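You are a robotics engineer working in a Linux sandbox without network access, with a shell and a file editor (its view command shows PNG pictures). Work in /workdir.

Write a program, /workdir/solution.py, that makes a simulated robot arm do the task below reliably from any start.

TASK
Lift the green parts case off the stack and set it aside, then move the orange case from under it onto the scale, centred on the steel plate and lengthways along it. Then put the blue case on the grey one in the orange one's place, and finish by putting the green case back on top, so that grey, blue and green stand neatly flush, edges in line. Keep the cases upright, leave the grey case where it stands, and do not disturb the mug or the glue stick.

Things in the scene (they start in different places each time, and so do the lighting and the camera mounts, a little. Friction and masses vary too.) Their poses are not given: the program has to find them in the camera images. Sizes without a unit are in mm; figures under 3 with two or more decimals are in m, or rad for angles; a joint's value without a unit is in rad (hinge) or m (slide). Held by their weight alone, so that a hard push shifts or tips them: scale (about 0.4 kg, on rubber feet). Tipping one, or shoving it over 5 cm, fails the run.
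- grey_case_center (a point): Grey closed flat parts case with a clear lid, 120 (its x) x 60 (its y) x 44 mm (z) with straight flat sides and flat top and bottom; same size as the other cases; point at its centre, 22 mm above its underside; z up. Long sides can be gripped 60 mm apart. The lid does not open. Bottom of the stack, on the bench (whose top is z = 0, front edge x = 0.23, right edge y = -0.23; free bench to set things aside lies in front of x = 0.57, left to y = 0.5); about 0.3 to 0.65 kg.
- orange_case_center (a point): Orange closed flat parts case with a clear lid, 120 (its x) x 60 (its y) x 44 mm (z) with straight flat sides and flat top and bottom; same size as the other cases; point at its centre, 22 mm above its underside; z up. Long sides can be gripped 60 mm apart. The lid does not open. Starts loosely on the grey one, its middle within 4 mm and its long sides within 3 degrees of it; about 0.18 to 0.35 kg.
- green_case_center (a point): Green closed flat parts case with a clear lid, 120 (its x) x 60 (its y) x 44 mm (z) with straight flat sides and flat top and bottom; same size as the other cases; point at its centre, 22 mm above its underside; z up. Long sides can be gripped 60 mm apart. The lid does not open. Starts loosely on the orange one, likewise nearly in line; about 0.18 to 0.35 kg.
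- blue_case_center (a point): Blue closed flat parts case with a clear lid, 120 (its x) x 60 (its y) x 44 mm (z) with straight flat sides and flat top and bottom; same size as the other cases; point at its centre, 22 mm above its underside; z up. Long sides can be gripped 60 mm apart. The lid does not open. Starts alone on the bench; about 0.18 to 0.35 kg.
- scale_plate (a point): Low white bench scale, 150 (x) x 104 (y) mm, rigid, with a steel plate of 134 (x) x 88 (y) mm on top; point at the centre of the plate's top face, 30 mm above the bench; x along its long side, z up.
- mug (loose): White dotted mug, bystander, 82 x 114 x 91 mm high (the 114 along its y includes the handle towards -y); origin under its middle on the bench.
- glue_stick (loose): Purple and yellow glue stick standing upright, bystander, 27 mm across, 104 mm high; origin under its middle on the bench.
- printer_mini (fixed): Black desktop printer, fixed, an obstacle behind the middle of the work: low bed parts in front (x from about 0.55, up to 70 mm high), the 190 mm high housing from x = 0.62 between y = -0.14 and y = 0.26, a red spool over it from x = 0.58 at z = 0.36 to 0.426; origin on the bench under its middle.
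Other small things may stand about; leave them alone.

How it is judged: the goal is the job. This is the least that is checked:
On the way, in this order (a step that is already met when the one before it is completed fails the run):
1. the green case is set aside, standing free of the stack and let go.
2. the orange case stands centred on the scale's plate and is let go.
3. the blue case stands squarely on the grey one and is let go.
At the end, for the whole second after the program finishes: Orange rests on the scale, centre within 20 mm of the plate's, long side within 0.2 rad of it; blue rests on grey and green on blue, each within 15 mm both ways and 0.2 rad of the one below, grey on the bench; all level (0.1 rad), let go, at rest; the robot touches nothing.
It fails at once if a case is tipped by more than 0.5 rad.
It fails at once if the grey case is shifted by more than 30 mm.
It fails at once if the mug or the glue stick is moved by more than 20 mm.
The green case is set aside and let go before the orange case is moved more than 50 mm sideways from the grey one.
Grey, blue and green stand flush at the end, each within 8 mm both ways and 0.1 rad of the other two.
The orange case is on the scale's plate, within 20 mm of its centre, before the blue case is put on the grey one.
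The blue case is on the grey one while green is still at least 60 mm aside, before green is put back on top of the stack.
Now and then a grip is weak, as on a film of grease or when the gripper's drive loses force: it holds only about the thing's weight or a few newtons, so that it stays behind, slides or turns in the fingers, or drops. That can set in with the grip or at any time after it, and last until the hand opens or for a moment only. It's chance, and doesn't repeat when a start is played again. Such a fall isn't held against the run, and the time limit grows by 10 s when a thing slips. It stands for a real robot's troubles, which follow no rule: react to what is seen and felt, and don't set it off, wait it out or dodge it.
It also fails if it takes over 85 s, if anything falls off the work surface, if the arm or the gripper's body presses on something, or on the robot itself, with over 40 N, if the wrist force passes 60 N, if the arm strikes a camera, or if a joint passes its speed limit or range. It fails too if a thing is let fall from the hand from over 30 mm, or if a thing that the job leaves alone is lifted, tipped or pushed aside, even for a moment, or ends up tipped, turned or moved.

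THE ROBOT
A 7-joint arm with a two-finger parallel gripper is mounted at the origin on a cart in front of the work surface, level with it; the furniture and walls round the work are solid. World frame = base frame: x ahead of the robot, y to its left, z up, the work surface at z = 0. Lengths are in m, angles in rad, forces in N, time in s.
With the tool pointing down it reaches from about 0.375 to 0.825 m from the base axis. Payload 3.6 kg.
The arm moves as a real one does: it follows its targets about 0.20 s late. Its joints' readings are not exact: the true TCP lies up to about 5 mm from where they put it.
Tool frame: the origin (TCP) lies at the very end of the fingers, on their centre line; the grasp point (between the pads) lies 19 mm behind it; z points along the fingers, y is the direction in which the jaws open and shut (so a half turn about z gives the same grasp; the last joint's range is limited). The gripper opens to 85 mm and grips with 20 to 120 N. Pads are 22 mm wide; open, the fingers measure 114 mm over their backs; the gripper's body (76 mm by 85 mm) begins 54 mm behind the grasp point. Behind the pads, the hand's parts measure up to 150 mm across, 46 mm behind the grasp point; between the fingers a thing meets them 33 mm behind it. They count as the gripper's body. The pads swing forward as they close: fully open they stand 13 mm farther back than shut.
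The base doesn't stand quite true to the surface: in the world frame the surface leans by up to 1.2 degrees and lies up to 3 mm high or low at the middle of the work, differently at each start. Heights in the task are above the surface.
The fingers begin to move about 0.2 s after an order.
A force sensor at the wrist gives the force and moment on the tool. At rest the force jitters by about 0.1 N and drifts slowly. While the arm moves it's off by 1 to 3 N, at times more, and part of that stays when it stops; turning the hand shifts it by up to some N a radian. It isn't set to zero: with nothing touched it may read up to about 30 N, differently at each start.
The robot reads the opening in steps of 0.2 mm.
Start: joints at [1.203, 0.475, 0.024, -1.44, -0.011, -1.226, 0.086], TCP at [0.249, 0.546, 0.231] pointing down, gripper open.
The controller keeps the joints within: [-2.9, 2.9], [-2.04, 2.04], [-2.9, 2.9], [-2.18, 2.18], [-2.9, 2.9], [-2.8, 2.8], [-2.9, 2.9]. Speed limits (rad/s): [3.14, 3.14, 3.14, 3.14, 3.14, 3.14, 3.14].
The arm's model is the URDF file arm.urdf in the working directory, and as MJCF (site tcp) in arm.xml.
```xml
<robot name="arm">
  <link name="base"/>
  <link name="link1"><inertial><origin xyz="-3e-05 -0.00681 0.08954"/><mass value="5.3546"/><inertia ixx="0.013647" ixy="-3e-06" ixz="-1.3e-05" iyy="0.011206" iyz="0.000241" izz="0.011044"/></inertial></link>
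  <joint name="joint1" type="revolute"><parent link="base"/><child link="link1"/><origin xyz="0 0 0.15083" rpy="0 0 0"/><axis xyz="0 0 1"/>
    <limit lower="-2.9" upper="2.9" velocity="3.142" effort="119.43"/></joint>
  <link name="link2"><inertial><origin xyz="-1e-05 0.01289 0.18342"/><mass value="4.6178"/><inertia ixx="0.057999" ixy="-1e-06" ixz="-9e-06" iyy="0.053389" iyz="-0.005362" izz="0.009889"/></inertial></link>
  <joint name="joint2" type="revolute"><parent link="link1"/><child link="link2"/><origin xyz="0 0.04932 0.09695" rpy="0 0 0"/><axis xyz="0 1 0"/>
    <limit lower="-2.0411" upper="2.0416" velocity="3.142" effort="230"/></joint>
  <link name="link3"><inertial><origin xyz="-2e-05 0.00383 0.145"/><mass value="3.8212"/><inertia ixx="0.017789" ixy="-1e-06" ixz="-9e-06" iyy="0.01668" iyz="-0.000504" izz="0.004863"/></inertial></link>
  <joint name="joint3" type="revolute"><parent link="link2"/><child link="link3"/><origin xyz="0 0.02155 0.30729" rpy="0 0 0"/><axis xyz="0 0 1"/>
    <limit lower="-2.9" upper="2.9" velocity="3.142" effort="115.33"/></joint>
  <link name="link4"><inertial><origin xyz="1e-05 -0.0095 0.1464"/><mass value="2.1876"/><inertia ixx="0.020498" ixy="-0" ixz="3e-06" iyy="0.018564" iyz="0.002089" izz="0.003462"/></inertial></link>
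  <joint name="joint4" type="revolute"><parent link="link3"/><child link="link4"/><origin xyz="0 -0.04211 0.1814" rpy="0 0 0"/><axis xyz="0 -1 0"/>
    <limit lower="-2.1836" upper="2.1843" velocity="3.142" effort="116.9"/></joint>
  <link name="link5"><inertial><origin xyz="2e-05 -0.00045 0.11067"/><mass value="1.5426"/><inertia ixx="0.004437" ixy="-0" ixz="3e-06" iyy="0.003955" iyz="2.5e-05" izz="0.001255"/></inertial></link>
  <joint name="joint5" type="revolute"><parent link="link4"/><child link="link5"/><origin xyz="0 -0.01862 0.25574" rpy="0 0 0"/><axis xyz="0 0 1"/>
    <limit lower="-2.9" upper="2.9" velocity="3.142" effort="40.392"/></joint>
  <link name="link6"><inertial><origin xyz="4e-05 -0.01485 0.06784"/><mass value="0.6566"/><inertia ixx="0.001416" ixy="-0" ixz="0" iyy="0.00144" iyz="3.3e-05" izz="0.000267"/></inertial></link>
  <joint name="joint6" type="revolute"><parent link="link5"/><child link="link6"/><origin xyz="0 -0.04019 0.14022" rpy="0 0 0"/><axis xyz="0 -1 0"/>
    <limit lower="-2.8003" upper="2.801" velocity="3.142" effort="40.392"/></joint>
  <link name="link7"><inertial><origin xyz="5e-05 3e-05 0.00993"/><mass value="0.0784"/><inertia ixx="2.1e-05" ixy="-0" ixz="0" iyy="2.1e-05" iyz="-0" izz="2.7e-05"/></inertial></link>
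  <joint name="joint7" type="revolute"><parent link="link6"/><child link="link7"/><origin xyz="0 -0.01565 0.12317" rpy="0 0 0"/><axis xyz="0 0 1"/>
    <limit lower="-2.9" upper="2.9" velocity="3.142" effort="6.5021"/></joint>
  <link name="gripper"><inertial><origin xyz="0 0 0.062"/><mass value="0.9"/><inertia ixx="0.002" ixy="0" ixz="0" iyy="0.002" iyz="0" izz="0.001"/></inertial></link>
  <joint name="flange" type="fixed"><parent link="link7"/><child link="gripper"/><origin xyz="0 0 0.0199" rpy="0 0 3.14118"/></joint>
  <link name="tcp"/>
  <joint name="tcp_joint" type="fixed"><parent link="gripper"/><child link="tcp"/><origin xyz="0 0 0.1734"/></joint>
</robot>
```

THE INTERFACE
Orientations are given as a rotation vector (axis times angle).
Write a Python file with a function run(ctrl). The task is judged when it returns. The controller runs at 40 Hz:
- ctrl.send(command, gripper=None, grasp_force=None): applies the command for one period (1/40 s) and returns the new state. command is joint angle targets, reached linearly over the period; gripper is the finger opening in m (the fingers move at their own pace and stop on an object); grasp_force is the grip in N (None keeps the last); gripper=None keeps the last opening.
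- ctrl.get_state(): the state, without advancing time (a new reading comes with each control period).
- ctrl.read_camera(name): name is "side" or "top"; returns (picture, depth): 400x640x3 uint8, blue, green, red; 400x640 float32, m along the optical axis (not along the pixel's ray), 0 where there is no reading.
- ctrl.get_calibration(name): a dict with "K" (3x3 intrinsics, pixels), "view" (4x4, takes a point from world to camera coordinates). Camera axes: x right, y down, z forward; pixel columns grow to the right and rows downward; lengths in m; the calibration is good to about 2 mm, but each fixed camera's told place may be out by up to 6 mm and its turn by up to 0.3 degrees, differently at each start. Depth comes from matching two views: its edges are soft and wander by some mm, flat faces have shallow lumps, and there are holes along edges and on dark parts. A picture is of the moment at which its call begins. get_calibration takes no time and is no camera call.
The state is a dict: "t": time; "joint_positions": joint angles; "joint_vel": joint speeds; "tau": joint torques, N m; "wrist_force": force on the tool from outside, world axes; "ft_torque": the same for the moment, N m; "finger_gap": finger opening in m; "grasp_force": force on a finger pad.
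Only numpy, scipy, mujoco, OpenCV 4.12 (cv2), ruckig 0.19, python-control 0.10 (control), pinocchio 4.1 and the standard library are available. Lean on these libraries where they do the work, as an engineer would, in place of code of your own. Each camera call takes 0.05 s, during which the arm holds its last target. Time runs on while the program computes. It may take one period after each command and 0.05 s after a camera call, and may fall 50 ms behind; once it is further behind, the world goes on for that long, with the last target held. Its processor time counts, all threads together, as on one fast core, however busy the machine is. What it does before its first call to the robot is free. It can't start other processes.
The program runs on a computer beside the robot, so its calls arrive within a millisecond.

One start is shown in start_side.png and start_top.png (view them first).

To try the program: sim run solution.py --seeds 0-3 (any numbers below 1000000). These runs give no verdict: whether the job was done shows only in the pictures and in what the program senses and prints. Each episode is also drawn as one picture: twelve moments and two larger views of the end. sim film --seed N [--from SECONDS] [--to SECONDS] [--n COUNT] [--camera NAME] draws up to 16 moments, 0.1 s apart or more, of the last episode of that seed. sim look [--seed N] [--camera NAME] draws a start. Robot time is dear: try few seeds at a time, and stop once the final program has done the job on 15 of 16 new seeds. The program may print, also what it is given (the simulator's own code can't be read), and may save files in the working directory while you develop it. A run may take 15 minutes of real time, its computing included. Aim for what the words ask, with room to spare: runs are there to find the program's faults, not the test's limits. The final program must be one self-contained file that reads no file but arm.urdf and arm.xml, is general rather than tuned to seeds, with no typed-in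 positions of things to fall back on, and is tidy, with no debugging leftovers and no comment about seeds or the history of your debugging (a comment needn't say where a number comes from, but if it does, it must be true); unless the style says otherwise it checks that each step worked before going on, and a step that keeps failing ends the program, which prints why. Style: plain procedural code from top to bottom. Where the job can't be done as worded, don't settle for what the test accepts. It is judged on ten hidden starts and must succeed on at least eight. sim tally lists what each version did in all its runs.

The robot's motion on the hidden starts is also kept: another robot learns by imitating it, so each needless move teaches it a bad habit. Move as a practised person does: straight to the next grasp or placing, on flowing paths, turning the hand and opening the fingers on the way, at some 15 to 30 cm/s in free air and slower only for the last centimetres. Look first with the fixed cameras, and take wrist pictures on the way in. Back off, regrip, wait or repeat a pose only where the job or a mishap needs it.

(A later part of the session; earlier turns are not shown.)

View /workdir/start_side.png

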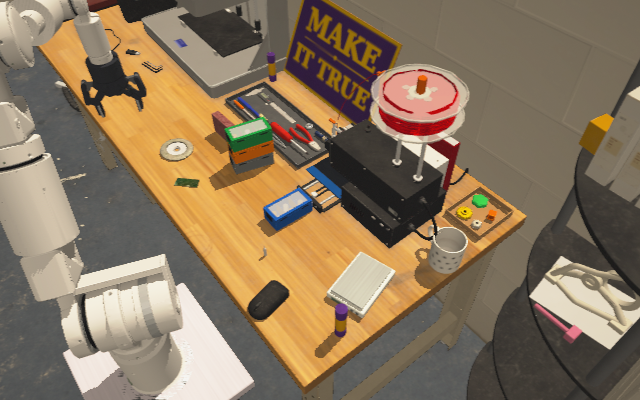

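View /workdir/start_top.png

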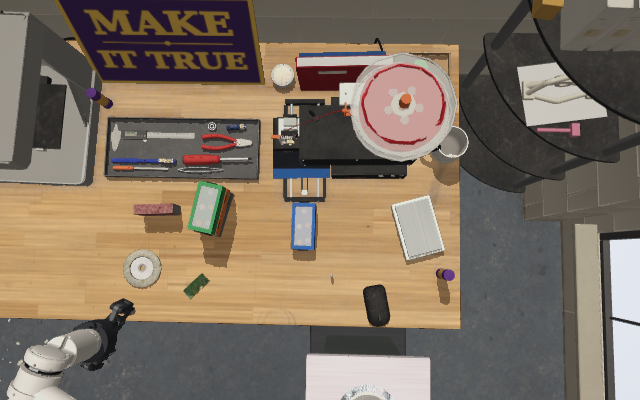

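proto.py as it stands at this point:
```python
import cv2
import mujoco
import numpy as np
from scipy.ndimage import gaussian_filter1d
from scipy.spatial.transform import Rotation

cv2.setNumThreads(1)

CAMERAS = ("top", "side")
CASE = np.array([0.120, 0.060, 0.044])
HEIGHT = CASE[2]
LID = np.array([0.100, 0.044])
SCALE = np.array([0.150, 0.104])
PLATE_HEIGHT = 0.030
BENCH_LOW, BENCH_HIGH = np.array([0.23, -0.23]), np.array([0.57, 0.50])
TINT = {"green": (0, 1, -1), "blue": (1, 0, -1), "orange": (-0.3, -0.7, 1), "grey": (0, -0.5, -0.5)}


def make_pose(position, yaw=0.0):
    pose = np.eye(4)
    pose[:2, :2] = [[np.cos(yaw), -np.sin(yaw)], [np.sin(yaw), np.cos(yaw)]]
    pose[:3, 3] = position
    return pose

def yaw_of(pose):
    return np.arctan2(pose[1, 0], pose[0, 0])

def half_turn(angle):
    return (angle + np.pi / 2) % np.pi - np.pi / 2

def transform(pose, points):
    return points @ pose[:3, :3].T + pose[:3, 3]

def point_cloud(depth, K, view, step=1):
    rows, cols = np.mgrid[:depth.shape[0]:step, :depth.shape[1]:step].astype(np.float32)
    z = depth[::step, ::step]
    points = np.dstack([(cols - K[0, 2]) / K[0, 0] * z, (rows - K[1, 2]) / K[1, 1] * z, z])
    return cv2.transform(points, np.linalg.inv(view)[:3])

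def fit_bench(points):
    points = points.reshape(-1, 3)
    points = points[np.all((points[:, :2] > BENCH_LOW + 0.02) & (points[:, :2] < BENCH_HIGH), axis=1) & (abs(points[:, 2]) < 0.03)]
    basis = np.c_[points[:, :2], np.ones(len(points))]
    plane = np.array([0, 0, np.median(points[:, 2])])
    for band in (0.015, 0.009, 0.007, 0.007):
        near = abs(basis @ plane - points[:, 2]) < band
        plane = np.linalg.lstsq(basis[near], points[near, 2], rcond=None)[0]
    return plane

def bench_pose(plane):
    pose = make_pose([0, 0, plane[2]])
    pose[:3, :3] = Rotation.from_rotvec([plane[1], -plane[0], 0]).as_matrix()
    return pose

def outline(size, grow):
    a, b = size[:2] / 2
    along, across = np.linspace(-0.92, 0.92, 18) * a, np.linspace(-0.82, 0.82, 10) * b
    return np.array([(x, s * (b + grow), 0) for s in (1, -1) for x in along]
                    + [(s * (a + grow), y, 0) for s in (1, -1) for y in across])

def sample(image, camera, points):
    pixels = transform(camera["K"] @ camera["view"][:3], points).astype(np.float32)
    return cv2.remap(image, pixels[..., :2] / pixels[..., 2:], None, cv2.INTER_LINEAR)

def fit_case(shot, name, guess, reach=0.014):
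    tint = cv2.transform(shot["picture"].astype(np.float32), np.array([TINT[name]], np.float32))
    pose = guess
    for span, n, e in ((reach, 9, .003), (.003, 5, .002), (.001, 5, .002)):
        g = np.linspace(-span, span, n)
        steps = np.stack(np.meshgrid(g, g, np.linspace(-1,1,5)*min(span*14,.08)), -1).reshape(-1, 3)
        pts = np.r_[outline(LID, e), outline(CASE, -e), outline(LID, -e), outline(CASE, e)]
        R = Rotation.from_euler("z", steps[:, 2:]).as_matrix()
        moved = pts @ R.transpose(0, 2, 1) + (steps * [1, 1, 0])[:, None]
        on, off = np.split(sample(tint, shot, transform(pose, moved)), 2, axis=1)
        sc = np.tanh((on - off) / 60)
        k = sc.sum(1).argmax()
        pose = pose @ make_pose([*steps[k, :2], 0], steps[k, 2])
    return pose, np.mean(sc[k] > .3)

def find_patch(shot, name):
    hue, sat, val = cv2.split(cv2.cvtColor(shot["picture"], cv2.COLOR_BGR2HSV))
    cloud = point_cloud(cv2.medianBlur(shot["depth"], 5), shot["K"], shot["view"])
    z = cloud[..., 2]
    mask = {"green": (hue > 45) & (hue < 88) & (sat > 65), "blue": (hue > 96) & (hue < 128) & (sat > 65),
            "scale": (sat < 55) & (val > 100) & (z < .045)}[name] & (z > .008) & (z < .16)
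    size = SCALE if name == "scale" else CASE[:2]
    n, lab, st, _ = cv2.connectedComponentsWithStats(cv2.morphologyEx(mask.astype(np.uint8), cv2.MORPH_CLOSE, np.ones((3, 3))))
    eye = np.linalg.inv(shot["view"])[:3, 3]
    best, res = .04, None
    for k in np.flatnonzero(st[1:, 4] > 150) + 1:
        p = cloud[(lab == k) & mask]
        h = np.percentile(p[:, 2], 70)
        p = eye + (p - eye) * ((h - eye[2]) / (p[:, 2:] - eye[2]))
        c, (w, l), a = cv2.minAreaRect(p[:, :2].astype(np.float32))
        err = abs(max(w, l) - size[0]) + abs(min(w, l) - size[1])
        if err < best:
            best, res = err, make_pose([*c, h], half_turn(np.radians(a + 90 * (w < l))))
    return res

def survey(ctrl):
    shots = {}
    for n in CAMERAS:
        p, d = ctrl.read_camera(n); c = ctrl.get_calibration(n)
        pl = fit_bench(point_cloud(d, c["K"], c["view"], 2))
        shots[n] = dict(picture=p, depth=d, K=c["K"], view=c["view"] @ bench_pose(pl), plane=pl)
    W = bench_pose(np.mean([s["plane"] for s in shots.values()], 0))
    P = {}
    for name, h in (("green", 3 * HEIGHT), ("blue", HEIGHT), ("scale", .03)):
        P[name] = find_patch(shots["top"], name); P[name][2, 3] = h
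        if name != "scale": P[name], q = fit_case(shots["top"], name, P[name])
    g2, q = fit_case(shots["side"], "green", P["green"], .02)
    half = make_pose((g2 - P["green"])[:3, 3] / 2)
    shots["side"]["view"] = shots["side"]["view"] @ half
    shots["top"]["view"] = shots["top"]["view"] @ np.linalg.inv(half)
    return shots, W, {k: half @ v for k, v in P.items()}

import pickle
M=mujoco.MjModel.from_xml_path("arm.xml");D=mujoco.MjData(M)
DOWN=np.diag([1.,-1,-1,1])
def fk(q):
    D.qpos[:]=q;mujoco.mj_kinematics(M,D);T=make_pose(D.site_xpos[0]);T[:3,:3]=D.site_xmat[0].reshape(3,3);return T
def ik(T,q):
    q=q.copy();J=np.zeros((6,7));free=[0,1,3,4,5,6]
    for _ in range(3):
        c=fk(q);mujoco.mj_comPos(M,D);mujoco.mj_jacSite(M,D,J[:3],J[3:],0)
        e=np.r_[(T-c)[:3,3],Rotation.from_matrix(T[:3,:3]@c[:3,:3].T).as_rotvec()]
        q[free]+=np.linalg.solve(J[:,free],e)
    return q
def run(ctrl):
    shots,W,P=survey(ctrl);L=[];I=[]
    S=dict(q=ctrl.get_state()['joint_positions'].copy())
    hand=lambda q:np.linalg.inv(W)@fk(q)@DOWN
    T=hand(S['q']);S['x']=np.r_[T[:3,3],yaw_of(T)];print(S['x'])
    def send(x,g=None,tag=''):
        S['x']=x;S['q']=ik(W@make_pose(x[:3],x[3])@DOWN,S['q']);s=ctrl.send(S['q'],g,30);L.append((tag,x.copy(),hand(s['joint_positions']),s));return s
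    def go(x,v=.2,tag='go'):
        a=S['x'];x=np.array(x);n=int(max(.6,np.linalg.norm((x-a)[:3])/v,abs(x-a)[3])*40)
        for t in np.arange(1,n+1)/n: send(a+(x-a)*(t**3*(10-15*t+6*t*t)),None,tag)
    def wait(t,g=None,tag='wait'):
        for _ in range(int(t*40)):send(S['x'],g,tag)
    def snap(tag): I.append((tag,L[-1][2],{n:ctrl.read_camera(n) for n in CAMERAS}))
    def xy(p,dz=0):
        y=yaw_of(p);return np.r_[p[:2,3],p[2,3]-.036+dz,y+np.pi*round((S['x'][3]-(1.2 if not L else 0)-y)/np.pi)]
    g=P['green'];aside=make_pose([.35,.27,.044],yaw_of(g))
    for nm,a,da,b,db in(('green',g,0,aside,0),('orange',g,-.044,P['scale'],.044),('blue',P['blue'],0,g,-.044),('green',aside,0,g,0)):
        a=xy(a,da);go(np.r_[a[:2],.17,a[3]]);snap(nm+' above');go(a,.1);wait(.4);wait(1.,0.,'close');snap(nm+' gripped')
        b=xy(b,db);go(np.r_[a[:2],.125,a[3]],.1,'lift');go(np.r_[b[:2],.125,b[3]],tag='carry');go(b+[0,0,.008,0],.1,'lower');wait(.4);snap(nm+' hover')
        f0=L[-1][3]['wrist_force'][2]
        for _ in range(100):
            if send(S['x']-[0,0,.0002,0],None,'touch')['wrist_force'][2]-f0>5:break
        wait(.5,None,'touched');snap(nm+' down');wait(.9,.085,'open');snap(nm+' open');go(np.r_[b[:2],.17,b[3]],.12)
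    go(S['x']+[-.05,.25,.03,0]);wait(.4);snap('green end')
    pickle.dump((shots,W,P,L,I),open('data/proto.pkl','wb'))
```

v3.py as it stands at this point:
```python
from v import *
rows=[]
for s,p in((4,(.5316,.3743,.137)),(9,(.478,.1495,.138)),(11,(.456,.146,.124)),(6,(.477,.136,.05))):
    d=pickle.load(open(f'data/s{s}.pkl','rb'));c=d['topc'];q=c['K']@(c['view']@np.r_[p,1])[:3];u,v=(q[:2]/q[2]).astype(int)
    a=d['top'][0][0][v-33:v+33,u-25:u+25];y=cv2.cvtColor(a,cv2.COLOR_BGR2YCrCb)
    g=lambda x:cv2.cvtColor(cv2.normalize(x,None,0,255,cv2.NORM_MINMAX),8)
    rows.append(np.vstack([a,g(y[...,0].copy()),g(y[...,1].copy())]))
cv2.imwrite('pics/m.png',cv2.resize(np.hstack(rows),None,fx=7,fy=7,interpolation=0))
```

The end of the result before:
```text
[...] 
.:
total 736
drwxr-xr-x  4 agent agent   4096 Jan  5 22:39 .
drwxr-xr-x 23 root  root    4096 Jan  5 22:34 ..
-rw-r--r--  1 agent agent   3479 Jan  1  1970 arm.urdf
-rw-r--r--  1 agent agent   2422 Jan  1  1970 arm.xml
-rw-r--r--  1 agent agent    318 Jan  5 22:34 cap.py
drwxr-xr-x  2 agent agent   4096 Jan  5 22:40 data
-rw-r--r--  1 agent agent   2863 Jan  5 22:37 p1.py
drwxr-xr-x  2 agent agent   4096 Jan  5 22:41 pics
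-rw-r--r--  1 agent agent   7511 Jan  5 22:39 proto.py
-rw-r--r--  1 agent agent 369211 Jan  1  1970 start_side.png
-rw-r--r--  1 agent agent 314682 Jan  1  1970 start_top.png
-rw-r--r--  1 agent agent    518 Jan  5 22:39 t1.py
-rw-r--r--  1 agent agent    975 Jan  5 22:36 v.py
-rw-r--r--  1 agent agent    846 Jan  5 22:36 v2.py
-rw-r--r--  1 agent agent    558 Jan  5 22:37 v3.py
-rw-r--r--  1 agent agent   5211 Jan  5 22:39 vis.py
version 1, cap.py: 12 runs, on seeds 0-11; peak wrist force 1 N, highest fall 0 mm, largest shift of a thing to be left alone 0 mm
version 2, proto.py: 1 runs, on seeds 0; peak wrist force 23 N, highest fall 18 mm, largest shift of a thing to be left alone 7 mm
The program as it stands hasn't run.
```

```bash
cd /workdir; cat > rec.py <<'E'
import pickle,numpy as np,cv2
u=pickle._Unpickler(open('data/proto.pkl','rb'))
try:u.load()
except Exception as e:print(repr(e))
st=u.metastack+[u.stack];print([len(x) for x in st])
shots,W,P,L=st[1][:4];I=[x for x in st[2] if isinstance(x,tuple) and len(x)==3 and isinstance(x[0],str)]
print([i[0] for i in I]);pickle.dump((shots,W,P,L,I),open('data/proto2.pkl','wb'))
np.set_printoptions(precision=2,suppress=True,linewidth=200)
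last=None;k=0
for tag,x,T,s in L:
    k=k+1 if tag==last else 0;last=tag
    n={'close':4,'open':5,'touch':6,'touched':3,'lift':6,'carry':12,'lower':12}.get(tag,15)
    if k%n==0 and s['t']<34:print(f"{s['t']:.2f} {tag:7s} z{x[2]*1e3:.1f}",(T[:3,3]-x[:3])*1e3,s['wrist_force']-L[0][3]['wrist_force'],s['ft_torque']-L[0][3]['ft_torque'],round(s['finger_gap']*1e3,1),round(s['grasp_force'],1))
tiles=[]
for tag,T,im in I:
    c=shots['side'];q=c['K']@(c['view']@T[:,3])[:3];uv=q[:2]/q[2]
    t=cv2.resize(cv2.getRectSubPix(im['side'][0],(90,90),(int(uv[0])+.5,int(uv[1])-4.5)),None,fx=4,fy=4,interpolation=cv2.INTER_CUBIC);cv2.putText(t,tag,(5,15),0,.6,(255,255,255),2);tiles.append(t)
tiles+=[tiles[0]*0]*20
cv2.imwrite('pics/m.png',np.vstack([np.hstack(tiles[i:i+5]) for i in range(0,20,5)]))
E
python rec.py; python -c "import matplotlib"
```

View /workdir/pics/m.png

```text
EOFError()
[0, 5, 20, 3, 5]
['green above', 'green gripped', 'green hover', 'green down', 'green open', 'orange above', 'orange gripped', 'orange hover', 'orange down', 'orange open', 'blue above', 'blue gripped', 'blue hover', 'blue down', 'blue open', 'green above', 'green gripped']
0.19 go      z218.0 [ 0.01 -0.    0.  ] [0. 0. 0.] [0. 0. 0.] 85.5 0.0
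0.57 go      z217.3 [-3.1   6.55  0.59] [-0.24  0.42 -0.74] [-0.    0.01 -0.01] 85.5 0.0
0.94 go      z214.2 [-9.7  24.3   1.86] [-0.6  -0.4  -0.54] [-0.01  0.02 -0.  ] 85.5 0.0
1.32 go      z207.9 [-17.49  45.19   3.75] [-1.29  0.48 -0.71] [-0.02  0.03 -0.  ] 85.5 0.0
1.69 go      z199.2 [-22.73  60.4    5.21] [ 0.07 -0.28 -0.72] [-0.05  0.07  0.01] 85.5 0.0
2.07 go      z189.5 [-24.11  65.14   5.59] [ 0.6  -0.86 -0.62] [-0.08  0.1   0.03] 85.5 0.0
2.44 go      z180.6 [-23.52  57.47   5.95] [ 0.54  0.44 -1.64] [-0.1   0.13  0.05] 85.5 0.0
2.82 go      z174.1 [-19.01  40.73   4.44] [ 0.88 -0.4  -0.12] [-0.09  0.15  0.07] 85.5 0.0
3.19 go      z170.7 [-10.6   16.74   2.84] [ 0.57 -1.34  0.16] [-0.08  0.18  0.09] 85.5 0.0
3.57 go      z170.0 [-1.79  3.1   0.34] [ 0.51 -1.31 -0.22] [-0.08  0.19  0.09] 85.5 0.0
4.04 go      z140.1 [ 3.92  3.15 24.18] [ 0.71 -0.85  1.1 ] [-0.07  0.18  0.1 ] 85.5 0.0
4.42 go      z96.0 [ 1.47  1.24 14.68] [ 0.01 -0.39 -0.55] [-0.06  0.19  0.1 ] 85.5 0.0
4.47 wait    z96.0 [1.2  1.18 9.81] [ 0.6  -0.28 -1.05] [-0.06  0.18  0.09] 85.5 0.0
4.84 wait    z96.0 [0.35 0.22 0.52] [ 0.48 -0.72 -0.07] [-0.07  0.19  0.09] 85.5 0.0
4.87 close   z96.0 [0.32 0.19 0.45] [ 0.44 -0.95 -0.09] [-0.07  0.2   0.09] 85.5 0.0
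4.97 close   z96.0 [0.22 0.12 0.25] [ 0.52 -0.76 -0.12] [-0.07  0.2   0.09] 85.5 0.0
5.07 close   z96.0 [0.15 0.09 0.15] [ 0.4  -0.94 -0.45] [-0.07  0.19  0.1 ] 83.0 0.0
5.17 close   z96.0 [0.07 0.09 0.07] [ 0.26 -1.16 -0.22] [-0.08  0.2   0.09] 69.8 0.0
5.27 close   z96.0 [ 0.42 -0.51  0.24] [ 2.57 -1.69  5.6 ] [-0.25  0.41  0.08] 59.6 36.2
5.37 close   z96.0 [ 0.25 -0.34  0.25] [ 1.01 -1.18  3.69] [-0.23  0.27  0.13] 59.6 35.9
5.47 close   z96.0 [ 0.25 -0.33  0.25] [ 1.17 -1.46  4.91] [-0.29  0.27  0.11] 59.6 36.1
5.57 close   z96.0 [ 0.25 -0.33  0.25] [ 1.09 -1.6   5.42] [-0.29  0.29  0.1 ] 59.6 36.0
5.67 close   z96.0 [ 0.25 -0.33  0.25] [ 1.11 -1.5   5.58] [-0.28  0.29  0.1 ] 59.6 36.0
5.77 close   z96.0 [ 0.25 -0.33  0.25] [ 1.16 -1.5   5.21] [-0.29  0.3   0.1 ] 59.6 36.0
5.97 lift    z96.0 [ 0.25 -0.33  0.23] [ 1.1  -1.61  5.48] [-0.29  0.29  0.11] 59.6 36.0
6.12 lift    z100.4 [ 0.25 -0.33 -4.16] [ 1.15 -1.5   5.31] [-0.29  0.29  0.11] 59.6 36.0
6.27 lift    z112.8 [ -2.03   0.06 -16.12] [-0.08 -0.86 -3.87] [-0.03  0.21  0.09] 59.6 35.1
6.42 lift    z123.1 [ -2.49  -0.03 -16.  ] [-0.31 -0.62 -3.13] [-0.07  0.19  0.1 ] 59.6 35.1
6.57 carry   z125.0 [-0.4  -0.03 -6.56] [ 0.03 -1.3  -2.58] [-0.06  0.2   0.1 ] 59.6 35.1
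6.87 carry   z125.0 [  5.09 -11.87   0.16] [ 0.33 -0.71 -2.67] [-0.07  0.22  0.1 ] 59.6 35.1
7.17 carry   z125.0 [ 16.89 -38.75   0.43] [ 1.01  0.27 -1.32] [-0.07  0.17  0.1 ] 59.6 35.1
7.47 carry   z125.0 [ 27.45 -59.49   0.71] [ 0.2  -0.27 -2.71] [-0.1   0.17  0.09] 59.6 35.1
7.77 carry   z125.0 [ 28.81 -59.41   0.84] [ 0.02 -0.42 -2.57] [-0.09  0.18  0.09] 59.6 35.1
8.07 carry   z125.0 [ 18.04 -39.16   0.51] [-0.09  0.69 -2.6 ] [-0.03  0.2   0.09] 59.6 35.1
8.37 carry   z125.0 [  2.86 -12.79   1.59] [-0.29 -1.13 -2.8 ] [-0.03  0.24  0.09] 59.6 35.1
8.52 lower   z125.0 [ 0.01 -3.64  1.05] [ 0.19 -0.15 -2.73] [-0.04  0.21  0.09] 59.6 35.1
8.82 lower   z106.9 [ 0.87  0.63 15.18] [ 0.16 -0.62 -2.76] [-0.08  0.22  0.08] 59.6 35.1
9.12 lower   z54.2 [ 0.86  0.64 33.39] [ 0.08 -1.28 -1.81] [-0.07  0.18  0.09] 59.6 35.1
9.42 lower   z18.4 [ 0.71  0.44 19.92] [ 0.53 -1.08 -2.65] [-0.09  0.2   0.09] 59.6 35.1
9.59 wait    z16.0 [0.37 0.19 6.18] [ 1.04 -0.97 -2.68] [-0.07  0.19  0.1 ] 59.6 35.1
9.97 wait    z16.0 [0.09 0.21 0.35] [ 0.32 -1.1  -2.61] [-0.08  0.19  0.08] 59.6 35.1
10.09 touch   z15.8 [0.04 0.16 0.37] [ 0.47 -0.98 -2.3 ] [-0.08  0.19  0.09] 59.6 35.1
10.24 touch   z14.6 [0.   0.14 1.19] [ 0.46 -0.87 -2.23] [-0.08  0.19  0.09] 59.6 35.1
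10.39 touch   z13.4 [-0.05  0.11  1.42] [ 0.56 -0.77 -2.78] [-0.07  0.19  0.1 ] 59.6 35.1
10.54 touch   z12.2 [-0.03  0.07  1.47] [ 0.71 -0.77 -2.49] [-0.07  0.19  0.1 ] 59.6 35.1
10.69 touch   z11.0 [-0.03  0.06  1.48] [ 0.83 -0.82 -2.27] [-0.07  0.19  0.09] 59.6 35.1
10.84 touch   z9.8 [-0.02  0.04  1.49] [ 0.54 -0.83 -2.51] [-0.07  0.19  0.1 ] 59.6 35.1
10.99 touch   z8.6 [-0.01  0.04  1.49] [ 0.52 -0.61 -2.85] [-0.08  0.19  0.09] 59.6 35.1
11.14 touch   z7.4 [-0.01  0.04  1.49] [ 0.1  -1.02 -2.6 ] [-0.08  0.19  0.09] 59.6 35.1
11.29 touch   z6.2 [-0.07  0.12  1.49] [ 0.09 -0.98 -2.91] [-0.07  0.2   0.1 ] 59.6 35.1
11.34 touched z6.0 [-0.05  0.13  1.55] [-1.44 -0.87  6.98] [-0.37  0.51  0.05] 59.6 36.2
11.42 touched z6.0 [-0.04  0.14  1.5 ] [-3.47 -1.53 15.19] [-0.6   0.92  0.04] 59.6 37.2
11.49 touched z6.0 [-0.04  0.14  1.48] [-4.5  -1.74 18.8 ] [-0.76  1.13  0.05] 59.6 37.6
11.57 touched z6.0 [-0.04  0.14  1.48] [-4.89 -1.95 20.31] [-0.84  1.23  0.05] 59.6 37.8
11.64 touched z6.0 [-0.04  0.14  1.47] [-5.34 -2.26 21.11] [-0.88  1.28  0.05] 59.6 37.9
11.72 touched z6.0 [-0.03  0.14  1.47] [-5.37 -2.22 21.27] [-0.9   1.3   0.04] 59.6 38.0
11.79 touched z6.0 [-0.03  0.14  1.47] [-5.19 -2.27 21.18] [-0.91  1.32  0.05] 59.6 38.0
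11.94 open    z6.0 [-0.04  0.14  1.47] [-5.38 -2.11 21.58] [-0.92  1.33  0.05] 59.6 38.0
12.07 open    z6.0 [-0.03  0.14  1.47] [-5.18 -2.49 21.61] [-0.92  1.32  0.04] 59.6 38.0
12.19 open    z6.0 [0.74 0.82 0.57] [ 0.64 -0.79 -0.41] [-0.07  0.17  0.09] 68.9 0.0
12.32 open    z6.0 [0.46 0.63 0.12] [ 0.32 -0.52 -0.24] [-0.06  0.19  0.1 ] 84.5 0.0
12.44 open    z6.0 [0.4  0.53 0.  ] [ 0.2  -0.48 -0.09] [-0.07  0.2   0.09] 85.0 0.0
12.57 open    z6.0 [ 0.3   0.45 -0.02] [ 0.38 -0.34 -0.19] [-0.07  0.2   0.1 ] 85.0 0.0
12.69 open    z6.0 [ 0.14  0.3  -0.02] [ 0.38 -0.69 -0.14] [-0.07  0.19  0.1 ] 85.0 0.0
12.82 open    z6.0 [ 0.05  0.21 -0.02] [ 0.52 -0.59 -0.25] [-0.07  0.18  0.09] 85.0 0.0
12.94 go      z6.0 [ 0.    0.17 -0.03] [ 0.56 -0.65 -0.09] [-0.06  0.19  0.1 ] 85.0 0.0
13.32 go      z31.9 [ -2.57  -2.51 -21.17] [ 0.42 -1.29 -0.73] [-0.07  0.19  0.09] 85.0 0.0
13.69 go      z110.4 [ -0.69  -1.14 -42.17] [ 0.77 -0.25 -0.3 ] [-0.06  0.17  0.09] 85.0 0.0
14.07 go      z165.8 [ -0.41  -0.92 -23.77] [ 0.69 -0.17  0.9 ] [-0.07  0.18  0.09] 85.0 0.0
14.44 go      z170.0 [-1.18  1.59 -1.87] [ 0.63 -0.77 -0.37] [-0.07  0.18  0.09] 85.0 0.0
14.82 go      z170.0 [-10.92  31.4    1.02] [-0.1  -0.05  0.34] [-0.06  0.21  0.09] 85.0 0.0
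15.19 go      z170.0 [-22.76  60.55   1.17] [1.6  0.1  0.63] [-0.04  0.18  0.09] 85.0 0.0
15.57 go      z170.0 [-24.95  59.41   1.8 ] [ 1.18 -1.53 -0.02] [-0.08  0.18  0.09] 85.0 0.0
15.94 go      z170.0 [-12.41  23.44   1.94] [ 1.   -1.65 -0.16] [-0.14  0.18  0.1 ] 85.0 0.0
16.42 go      z169.4 [-0.59  0.52  0.92] [ 0.25 -1.22 -0.08] [-0.08  0.2   0.1 ] 85.0 0.0
16.79 go      z131.7 [ 2.63  2.77 25.04] [ 0.59 -0.73  0.01] [-0.07  0.19  0.1 ] 85.0 0.0
17.17 go      z67.8 [ 1.22  0.97 29.9 ] [ 0.48 -0.5   0.44] [-0.07  0.19  0.09] 85.0 0.0
17.52 wait    z52.0 [0.39 0.48 5.33] [ 0.59 -0.42 -1.19] [-0.08  0.19  0.09] 85.0 0.0
17.89 wait    z52.0 [0.27 0.41 0.29] [ 0.38 -0.3  -0.17] [-0.06  0.19  0.1 ] 85.0 0.0
17.92 close   z52.0 [0.26 0.41 0.25] [ 0.38 -0.45 -0.13] [-0.06  0.19  0.09] 85.0 0.0
18.02 close   z52.0 [0.21 0.41 0.13] [ 0.27 -0.55 -0.22] [-0.05  0.19  0.1 ] 85.0 0.0
18.12 close   z52.0 [0.18 0.42 0.06] [ 0.61 -0.52 -0.18] [-0.07  0.19  0.1 ] 82.6 0.0
18.22 close   z52.0 [-0.24  0.05  0.14] [ 0.2  -2.29  1.36] [-0.33  0.26  0.11] 69.4 0.7
18.32 close   z52.0 [-0.13 -0.71  0.27] [ 0.78 -1.28 11.05] [-0.28  0.24  0.06] 59.6 35.1
18.42 close   z52.0 [-0.16 -0.66  0.28] [ 0.76 -2.1   6.96] [-0.38  0.29  0.1 ] 59.6 34.5
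18.52 close   z52.0 [-0.16 -0.66  0.28] [ 0.87 -2.14  7.64] [-0.39  0.3   0.1 ] 59.6 34.6
18.62 close   z52.0 [-0.16 -0.66  0.28] [ 0.81 -2.1   7.8 ] [-0.37  0.3   0.1 ] 59.6 34.6
18.72 close   z52.0 [-0.16 -0.66  0.28] [ 0.92 -2.03  7.57] [-0.37  0.28  0.09] 59.6 34.6
18.82 close   z52.0 [-0.16 -0.66  0.28] [ 0.88 -1.91  7.58] [-0.37  0.29  0.1 ] 59.6 34.6
19.02 lift    z52.0 [-0.16 -0.66  0.25] [ 0.96 -2.14  7.55] [-0.37  0.3   0.09] 59.6 34.6
19.17 lift    z58.9 [-0.16 -0.66 -6.63] [ 1.12 -1.92  7.52] [-0.37  0.29  0.1 ] 59.6 34.6
19.32 lift    z81.5 [ -4.24   0.07 -26.6 ] [-0.02 -1.2  -5.03] [-0.07  0.2   0.1 ] 59.6 33.4
19.47 lift    z108.4 [ -2.19  -0.06 -33.74] [-0.16 -0.89 -3.66] [-0.05  0.16  0.1 ] 59.6 33.3
19.62 lift    z123.5 [ -0.79  -0.2  -24.76] [ 0.81 -0.49 -3.06] [-0.07  0.19  0.1 ] 59.6 33.4
19.74 carry   z125.0 [ -0.58  -0.14 -11.47] [-0.04 -0.79 -2.54] [-0.07  0.2   0.09] 59.6 33.4
20.04 carry   z125.0 [-0.23 -9.48 -1.22] [ 0.22 -0.86 -3.13] [-0.08  0.21  0.1 ] 59.6 33.4
20.34 carry   z125.0 [  2.11 -34.21   0.75] [ 0.73 -1.68 -3.7 ] [-0.12  0.19  0.1 ] 59.6 33.4
20.64 carry   z125.0 [  3.82 -57.13   0.67] [ 1.06 -2.11 -3.65] [-0.12  0.17  0.09] 59.6 33.4
20.94 carry   z125.0 [  2.47 -70.54   1.63] [-0.4  -2.36 -3.21] [-0.09  0.18  0.08] 59.6 33.4
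21.24 carry   z125.0 [  1.08 -62.37   2.22] [ 1.06  1.04 -2.8 ] [0.12 0.27 0.08] 59.6 33.4
21.54 carry   z125.0 [ -0.3  -42.02   2.22] [-0.53  0.13 -2.48] [-0.04  0.18  0.08] 59.6 33.4
21.84 carry   z125.0 [ -1.61 -16.25   1.75] [ 1.28  0.16 -2.7 ] [-0.02  0.19  0.09] 59.6 33.3
22.09 lower   z125.0 [-0.55 -3.01  0.38] [ 0.69  0.15 -1.33] [0.08 0.17 0.08] 59.4 37.6
22.39 lower   z97.2 [ 0.8   0.32 22.72] [ 0.37 -0.09 -2.28] [-0.07  0.17  0.09] 59.4 37.5
22.69 lower   z50.2 [ 0.21  0.18 26.37] [ 0.35 -0.9  -2.72] [-0.08  0.18  0.09] 59.4 37.5
22.87 wait    z46.0 [-0.08 -0.02  8.83] [ 1.21  0.16 -4.09] [-0.07  0.18  0.08] 59.4 37.5
23.24 wait    z46.0 [-0.    0.27  0.52] [ 0.3  -0.83 -3.08] [-0.07  0.18  0.09] 59.4 37.5
23.37 touch   z45.8 [-0.04  0.25  0.46] [ 0.56 -0.59 -3.  ] [-0.07  0.18  0.09] 59.4 37.5
23.52 touch   z44.6 [-0.06  0.23  1.23] [ 0.36 -0.34 -3.11] [-0.08  0.18  0.09] 59.4 37.5
23.67 touch   z43.4 [-0.1   0.18  1.43] [-0.01 -0.77 -3.34] [-0.07  0.19  0.09] 59.4 37.5
23.82 touch   z42.2 [-0.01  0.    1.48] [ 0.68 -0.86 -3.29] [-0.08  0.18  0.09] 59.4 37.5
23.97 touch   z41.0 [ 0.02 -0.03  1.49] [ 0.52 -0.69 -3.47] [-0.07  0.19  0.09] 59.4 37.5
24.12 touch   z39.8 [ 0.05 -0.06  1.5 ] [ 0.75 -0.55 -3.28] [-0.08  0.17  0.08] 59.4 37.5
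24.27 touch   z38.6 [ 0.02 -0.06  1.6 ] [ 0.39 -0.49 -0.36] [-0.13  0.12  0.08] 59.4 37.8
24.34 touched z38.2 [0.24 0.02 1.92] [-0.07 -1.49  3.94] [-0.38  0.27  0.06] 59.4 38.3
24.42 touched z38.2 [0.37 0.05 1.87] [-1.32 -1.72  8.19] [-0.55  0.51  0.05] 59.4 38.8
24.49 touched z38.2 [0.49 0.08 1.86] [-1.65 -1.89  9.72] [-0.62  0.6   0.04] 59.4 39.0
24.57 touched z38.2 [0.56 0.11 1.86] [-1.79 -1.8  10.34] [-0.65  0.63  0.04] 59.4 39.1
24.64 touched z38.2 [0.6  0.12 1.86] [-1.88 -1.86 10.56] [-0.67  0.65  0.04] 59.4 39.1
24.72 touched z38.2 [0.63 0.13 1.85] [-2.04 -1.93 10.68] [-0.68  0.66  0.04] 59.4 39.1
24.79 touched z38.2 [0.64 0.14 1.86] [-2.03 -2.   10.85] [-0.68  0.66  0.04] 59.4 39.2
24.94 open    z38.2 [0.64 0.14 1.85] [-1.92 -1.9  10.75] [-0.67  0.67  0.04] 59.4 39.2
25.07 open    z38.2 [0.64 0.14 1.85] [-1.96 -1.77 10.97] [-0.68  0.67  0.04] 59.4 39.2
25.19 open    z38.2 [0.69 0.25 0.67] [ 0.47 -0.9  -0.4 ] [-0.08  0.18  0.09] 68.7 0.0
25.32 open    z38.2 [0.45 0.02 0.13] [ 0.44 -0.77  0.01] [-0.07  0.18  0.09] 84.4 0.0
25.44 open    z38.2 [ 0.41 -0.02  0.03] [ 0.49 -0.69 -0.12] [-0.07  0.18  0.09] 85.0 0.0
25.57 open    z38.2 [ 0.39 -0.03  0.01] [ 0.57 -0.87 -0.25] [-0.07  0.18  0.09] 85.0 0.0
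25.69 open    z38.2 [ 0.39 -0.03 -0.  ] [ 0.47 -0.7   0.17] [-0.08  0.19  0.09] 85.0 0.0
25.82 open    z38.2 [ 0.38 -0.04 -0.01] [ 0.36 -0.75  0.08] [-0.08  0.18  0.08] 85.0 0.0
25.94 go      z38.2 [ 0.38 -0.04 -0.02] [ 0.53 -0.82 -0.03] [-0.07  0.18  0.09] 85.0 0.0
26.32 go      z73.8 [ -2.43  -2.41 -29.44] [ 0.25 -1.19 -1.16] [-0.07  0.19  0.09] 85.0 0.0
26.69 go      z152.0 [ -0.87   0.2  -38.4 ] [ 0.31  0.11 -0.1 ] [-0.07  0.18  0.09] 85.0 0.0
27.07 go      z170.0 [-0.49  0.65 -5.48] [ 1.07 -0.79  0.  ] [-0.08  0.17  0.08] 85.0 0.0
27.44 go      z170.0 [ 2.42 42.19  0.77] [ 0.45 -0.15 -0.08] [-0.03  0.17  0.08] 85.0 0.0
27.82 go      z170.0 [ 5.14 66.96  1.6 ] [1.21 0.27 0.14] [-0.08  0.14  0.07] 85.0 0.0
28.19 go      z170.0 [ 3.44 15.9   1.83] [ 0.28 -1.34  0.02] [-0.13  0.11  0.04] 85.0 0.0
28.67 go      z162.1 [0.34 0.4  7.44] [ 0.85 -0.2  -0.05] [-0.08  0.1   0.05] 85.0 0.0
29.04 go      z112.3 [-0.24  2.53 28.86] [0.37 0.71 0.  ] [-0.02  0.13  0.04] 85.0 0.0
29.42 go      z44.5 [ 0.01  1.67 33.11] [ 0.18 -0.55  1.17] [-0.07  0.1   0.03] 85.0 0.0
29.79 go      z9.8 [-0.08  0.53 13.62] [ 0.24  0.73 -0.3 ] [-0.06  0.1   0.04] 85.0 0.0
29.99 wait    z8.0 [-0.07  0.35  3.52] [ 0.59  0.27 -0.57] [-0.07  0.1   0.03] 85.0 0.0
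30.37 wait    z8.0 [0.03 0.34 0.19] [ 0.58 -0.22  0.12] [-0.08  0.1   0.04] 85.0 0.0
30.39 close   z8.0 [0.02 0.34 0.16] [ 0.66 -0.27 -0.1 ] [-0.07  0.1   0.04] 85.0 0.0
30.49 close   z8.0 [0.01 0.31 0.07] [ 0.72 -0.    0.15] [-0.07  0.09  0.04] 85.0 0.0
30.59 close   z8.0 [0.02 0.12 0.05] [ 0.74 -0.21 -0.15] [-0.08  0.1   0.04] 82.6 0.0
30.69 close   z8.0 [0.01 0.07 0.03] [ 0.62 -0.43  0.05] [-0.08  0.11  0.05] 69.4 0.0
30.79 close   z8.0 [ 0.96 -0.33  0.22] [ 0.34  0.34 17.04] [0.03 0.09 0.04] 59.6 38.4
30.89 close   z8.0 [ 0.94 -0.25  0.24] [ 1.05 -1.22  8.08] [-0.19  0.11  0.04] 59.6 37.0
30.99 close   z8.0 [ 0.93 -0.24  0.1 ] [ 0.96 -1.32  1.56] [-0.35  0.03  0.07] 59.6 36.6
31.09 close   z8.0 [ 0.94 -0.23  0.1 ] [ 1.08 -1.11  0.57] [-0.32  0.01  0.04] 59.6 36.4
31.19 close   z8.0 [ 0.94 -0.23  0.1 ] [ 1.02 -1.11  0.61] [-0.3   0.01  0.04] 59.6 36.4
31.29 close   z8.0 [ 0.94 -0.23  0.1 ] [ 0.95 -1.01  0.57] [-0.31  0.01  0.04] 59.6 36.4
31.49 lift    z8.0 [ 0.94 -0.23  0.09] [ 0.97 -1.05  0.76] [-0.3   0.03  0.04] 59.6 36.4
31.64 lift    z11.2 [ 0.94 -0.23 -3.14] [ 0.92 -1.06  0.57] [-0.31  0.02  0.04] 59.6 36.4
31.79 lift    z24.5 [ -1.07  -0.74 -15.74] [ 0.52  0.19 -3.59] [-0.08  0.1   0.04] 59.6 35.4
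31.94 lift    z47.8 [ -2.98  -1.4  -27.73] [ 0.24 -0.94 -3.42] [-0.16  0.08  0.04] 59.2 32.8
32.09 lift    z76.0 [ -1.67  -0.53 -33.98] [ 0.28  0.18 -0.73] [-0.07  0.1   0.04] 51.5 0.0
32.24 lift    z101.7 [ -1.01   0.07 -33.48] [ 0.48 -0.1  -0.77] [-0.08  0.11  0.04] 28.1 0.0
32.39 lift    z118.6 [ -0.93   0.49 -25.24] [ 0.49 -0.12  0.26] [-0.07  0.1   0.04] 3.9 0.0
32.54 lift    z124.7 [ -0.87   0.56 -12.88] [ 0.39 -0.28  0.81] [-0.08  0.11  0.04] 0.0 0.0
32.64 carry   z125.0 [-0.58  0.4  -6.04] [ 0.49 -0.65  0.7 ] [-0.08  0.11  0.05] 0.0 0.0
32.94 carry   z125.0 [-3.28 27.81 -0.31] [ 0.11  0.25 -0.53] [-0.02  0.13  0.04] 0.0 0.0
33.24 carry   z125.0 [-4.73 65.19  1.66] [ 2.3   0.71 -1.  ] [-0.06  0.14  0.07] 0.0 0.0
33.54 carry   z125.0 [-4.29 36.47  2.68] [ 0.57 -1.99  1.08] [-0.09  0.16  0.09] 0.0 0.0
33.72 lower   z125.0 [-1.54  7.65  2.59] [ 0.48 -1.48 -0.17] [-0.13  0.19  0.09] 0.0 0.0
```

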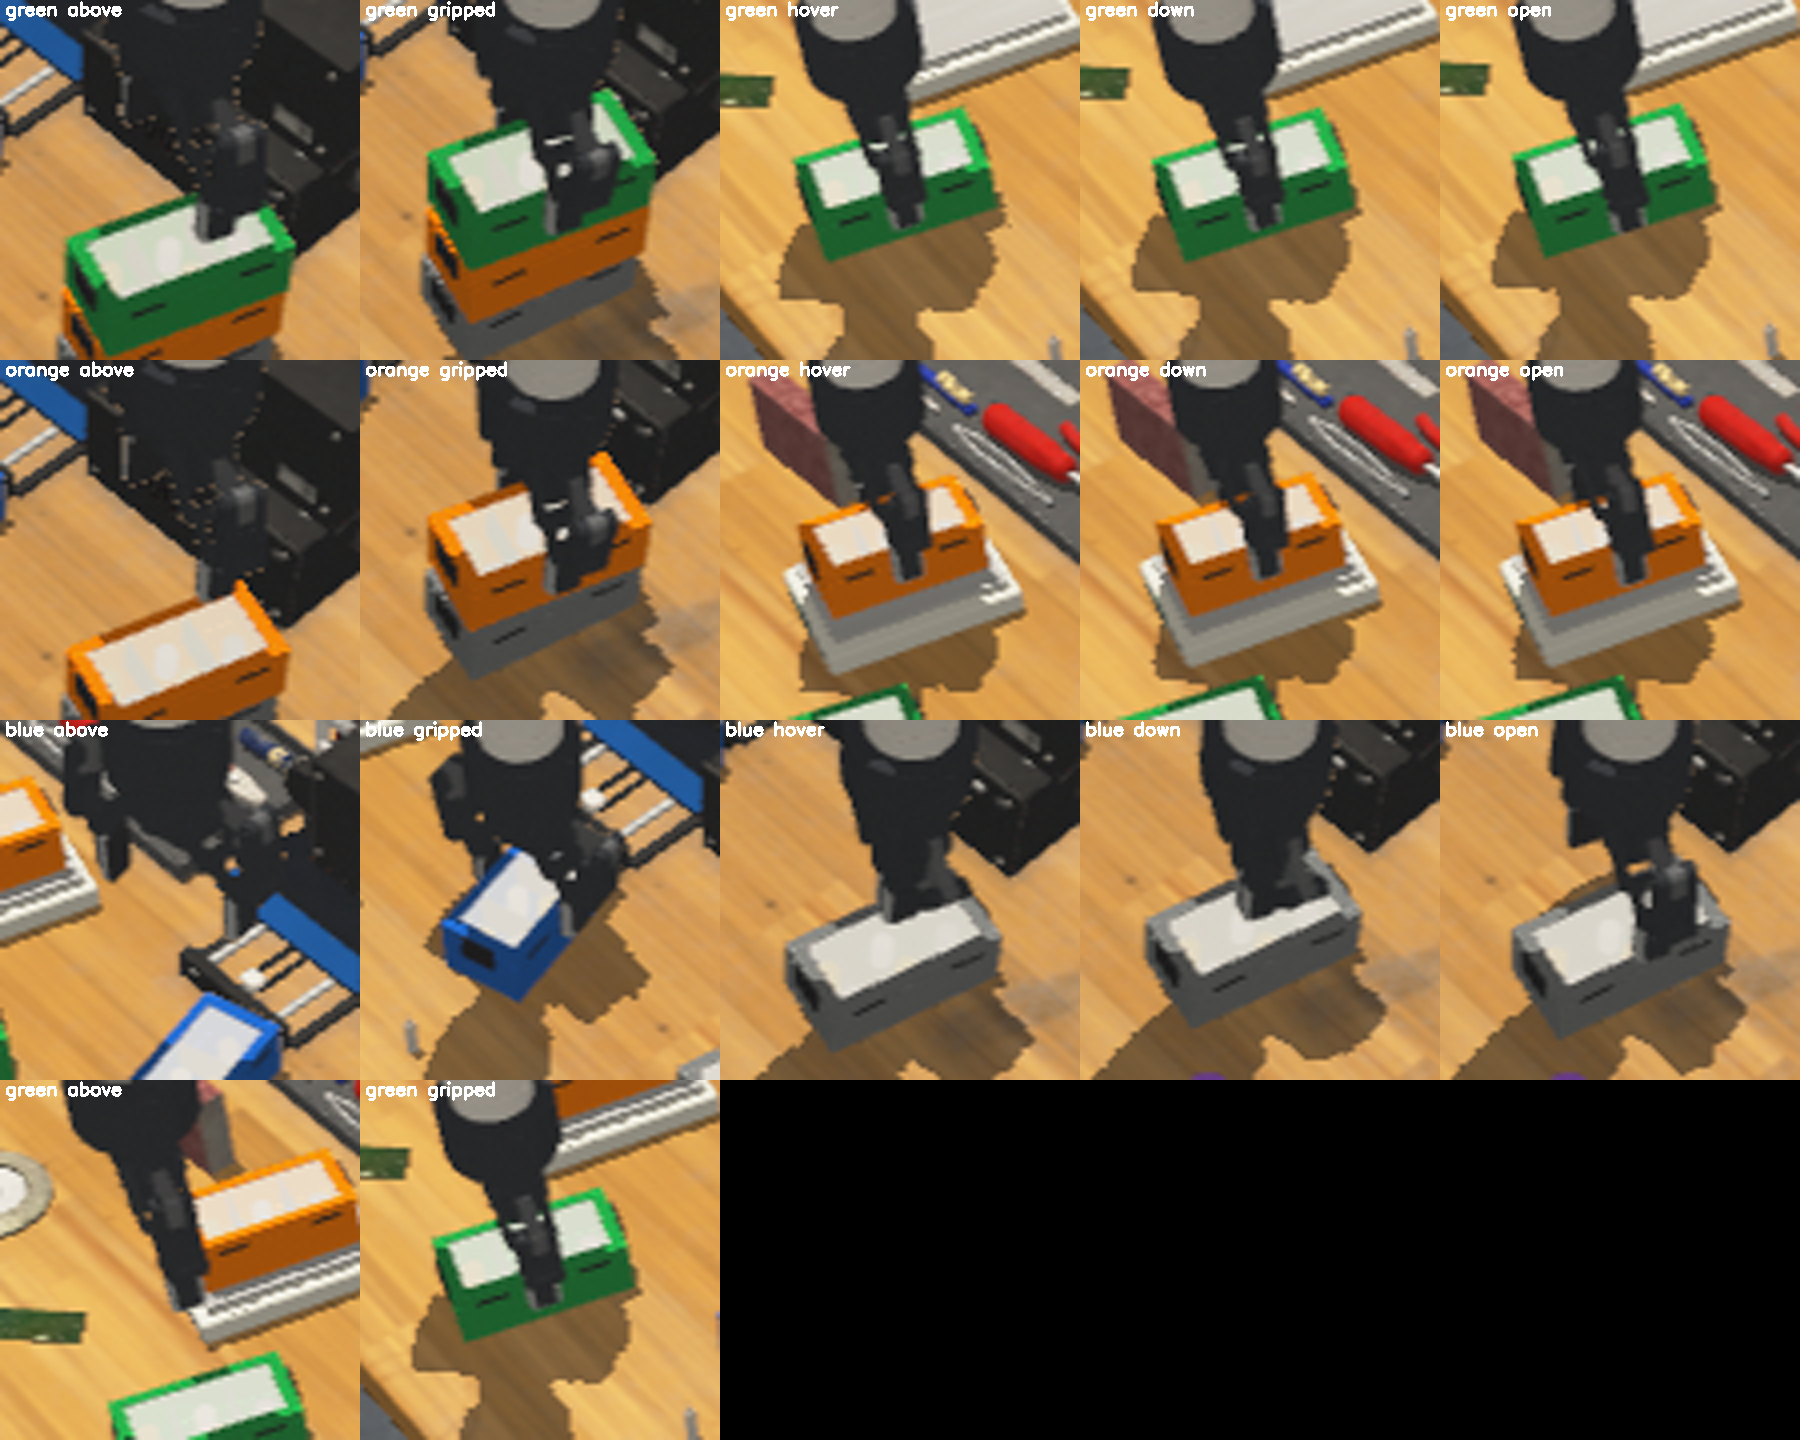

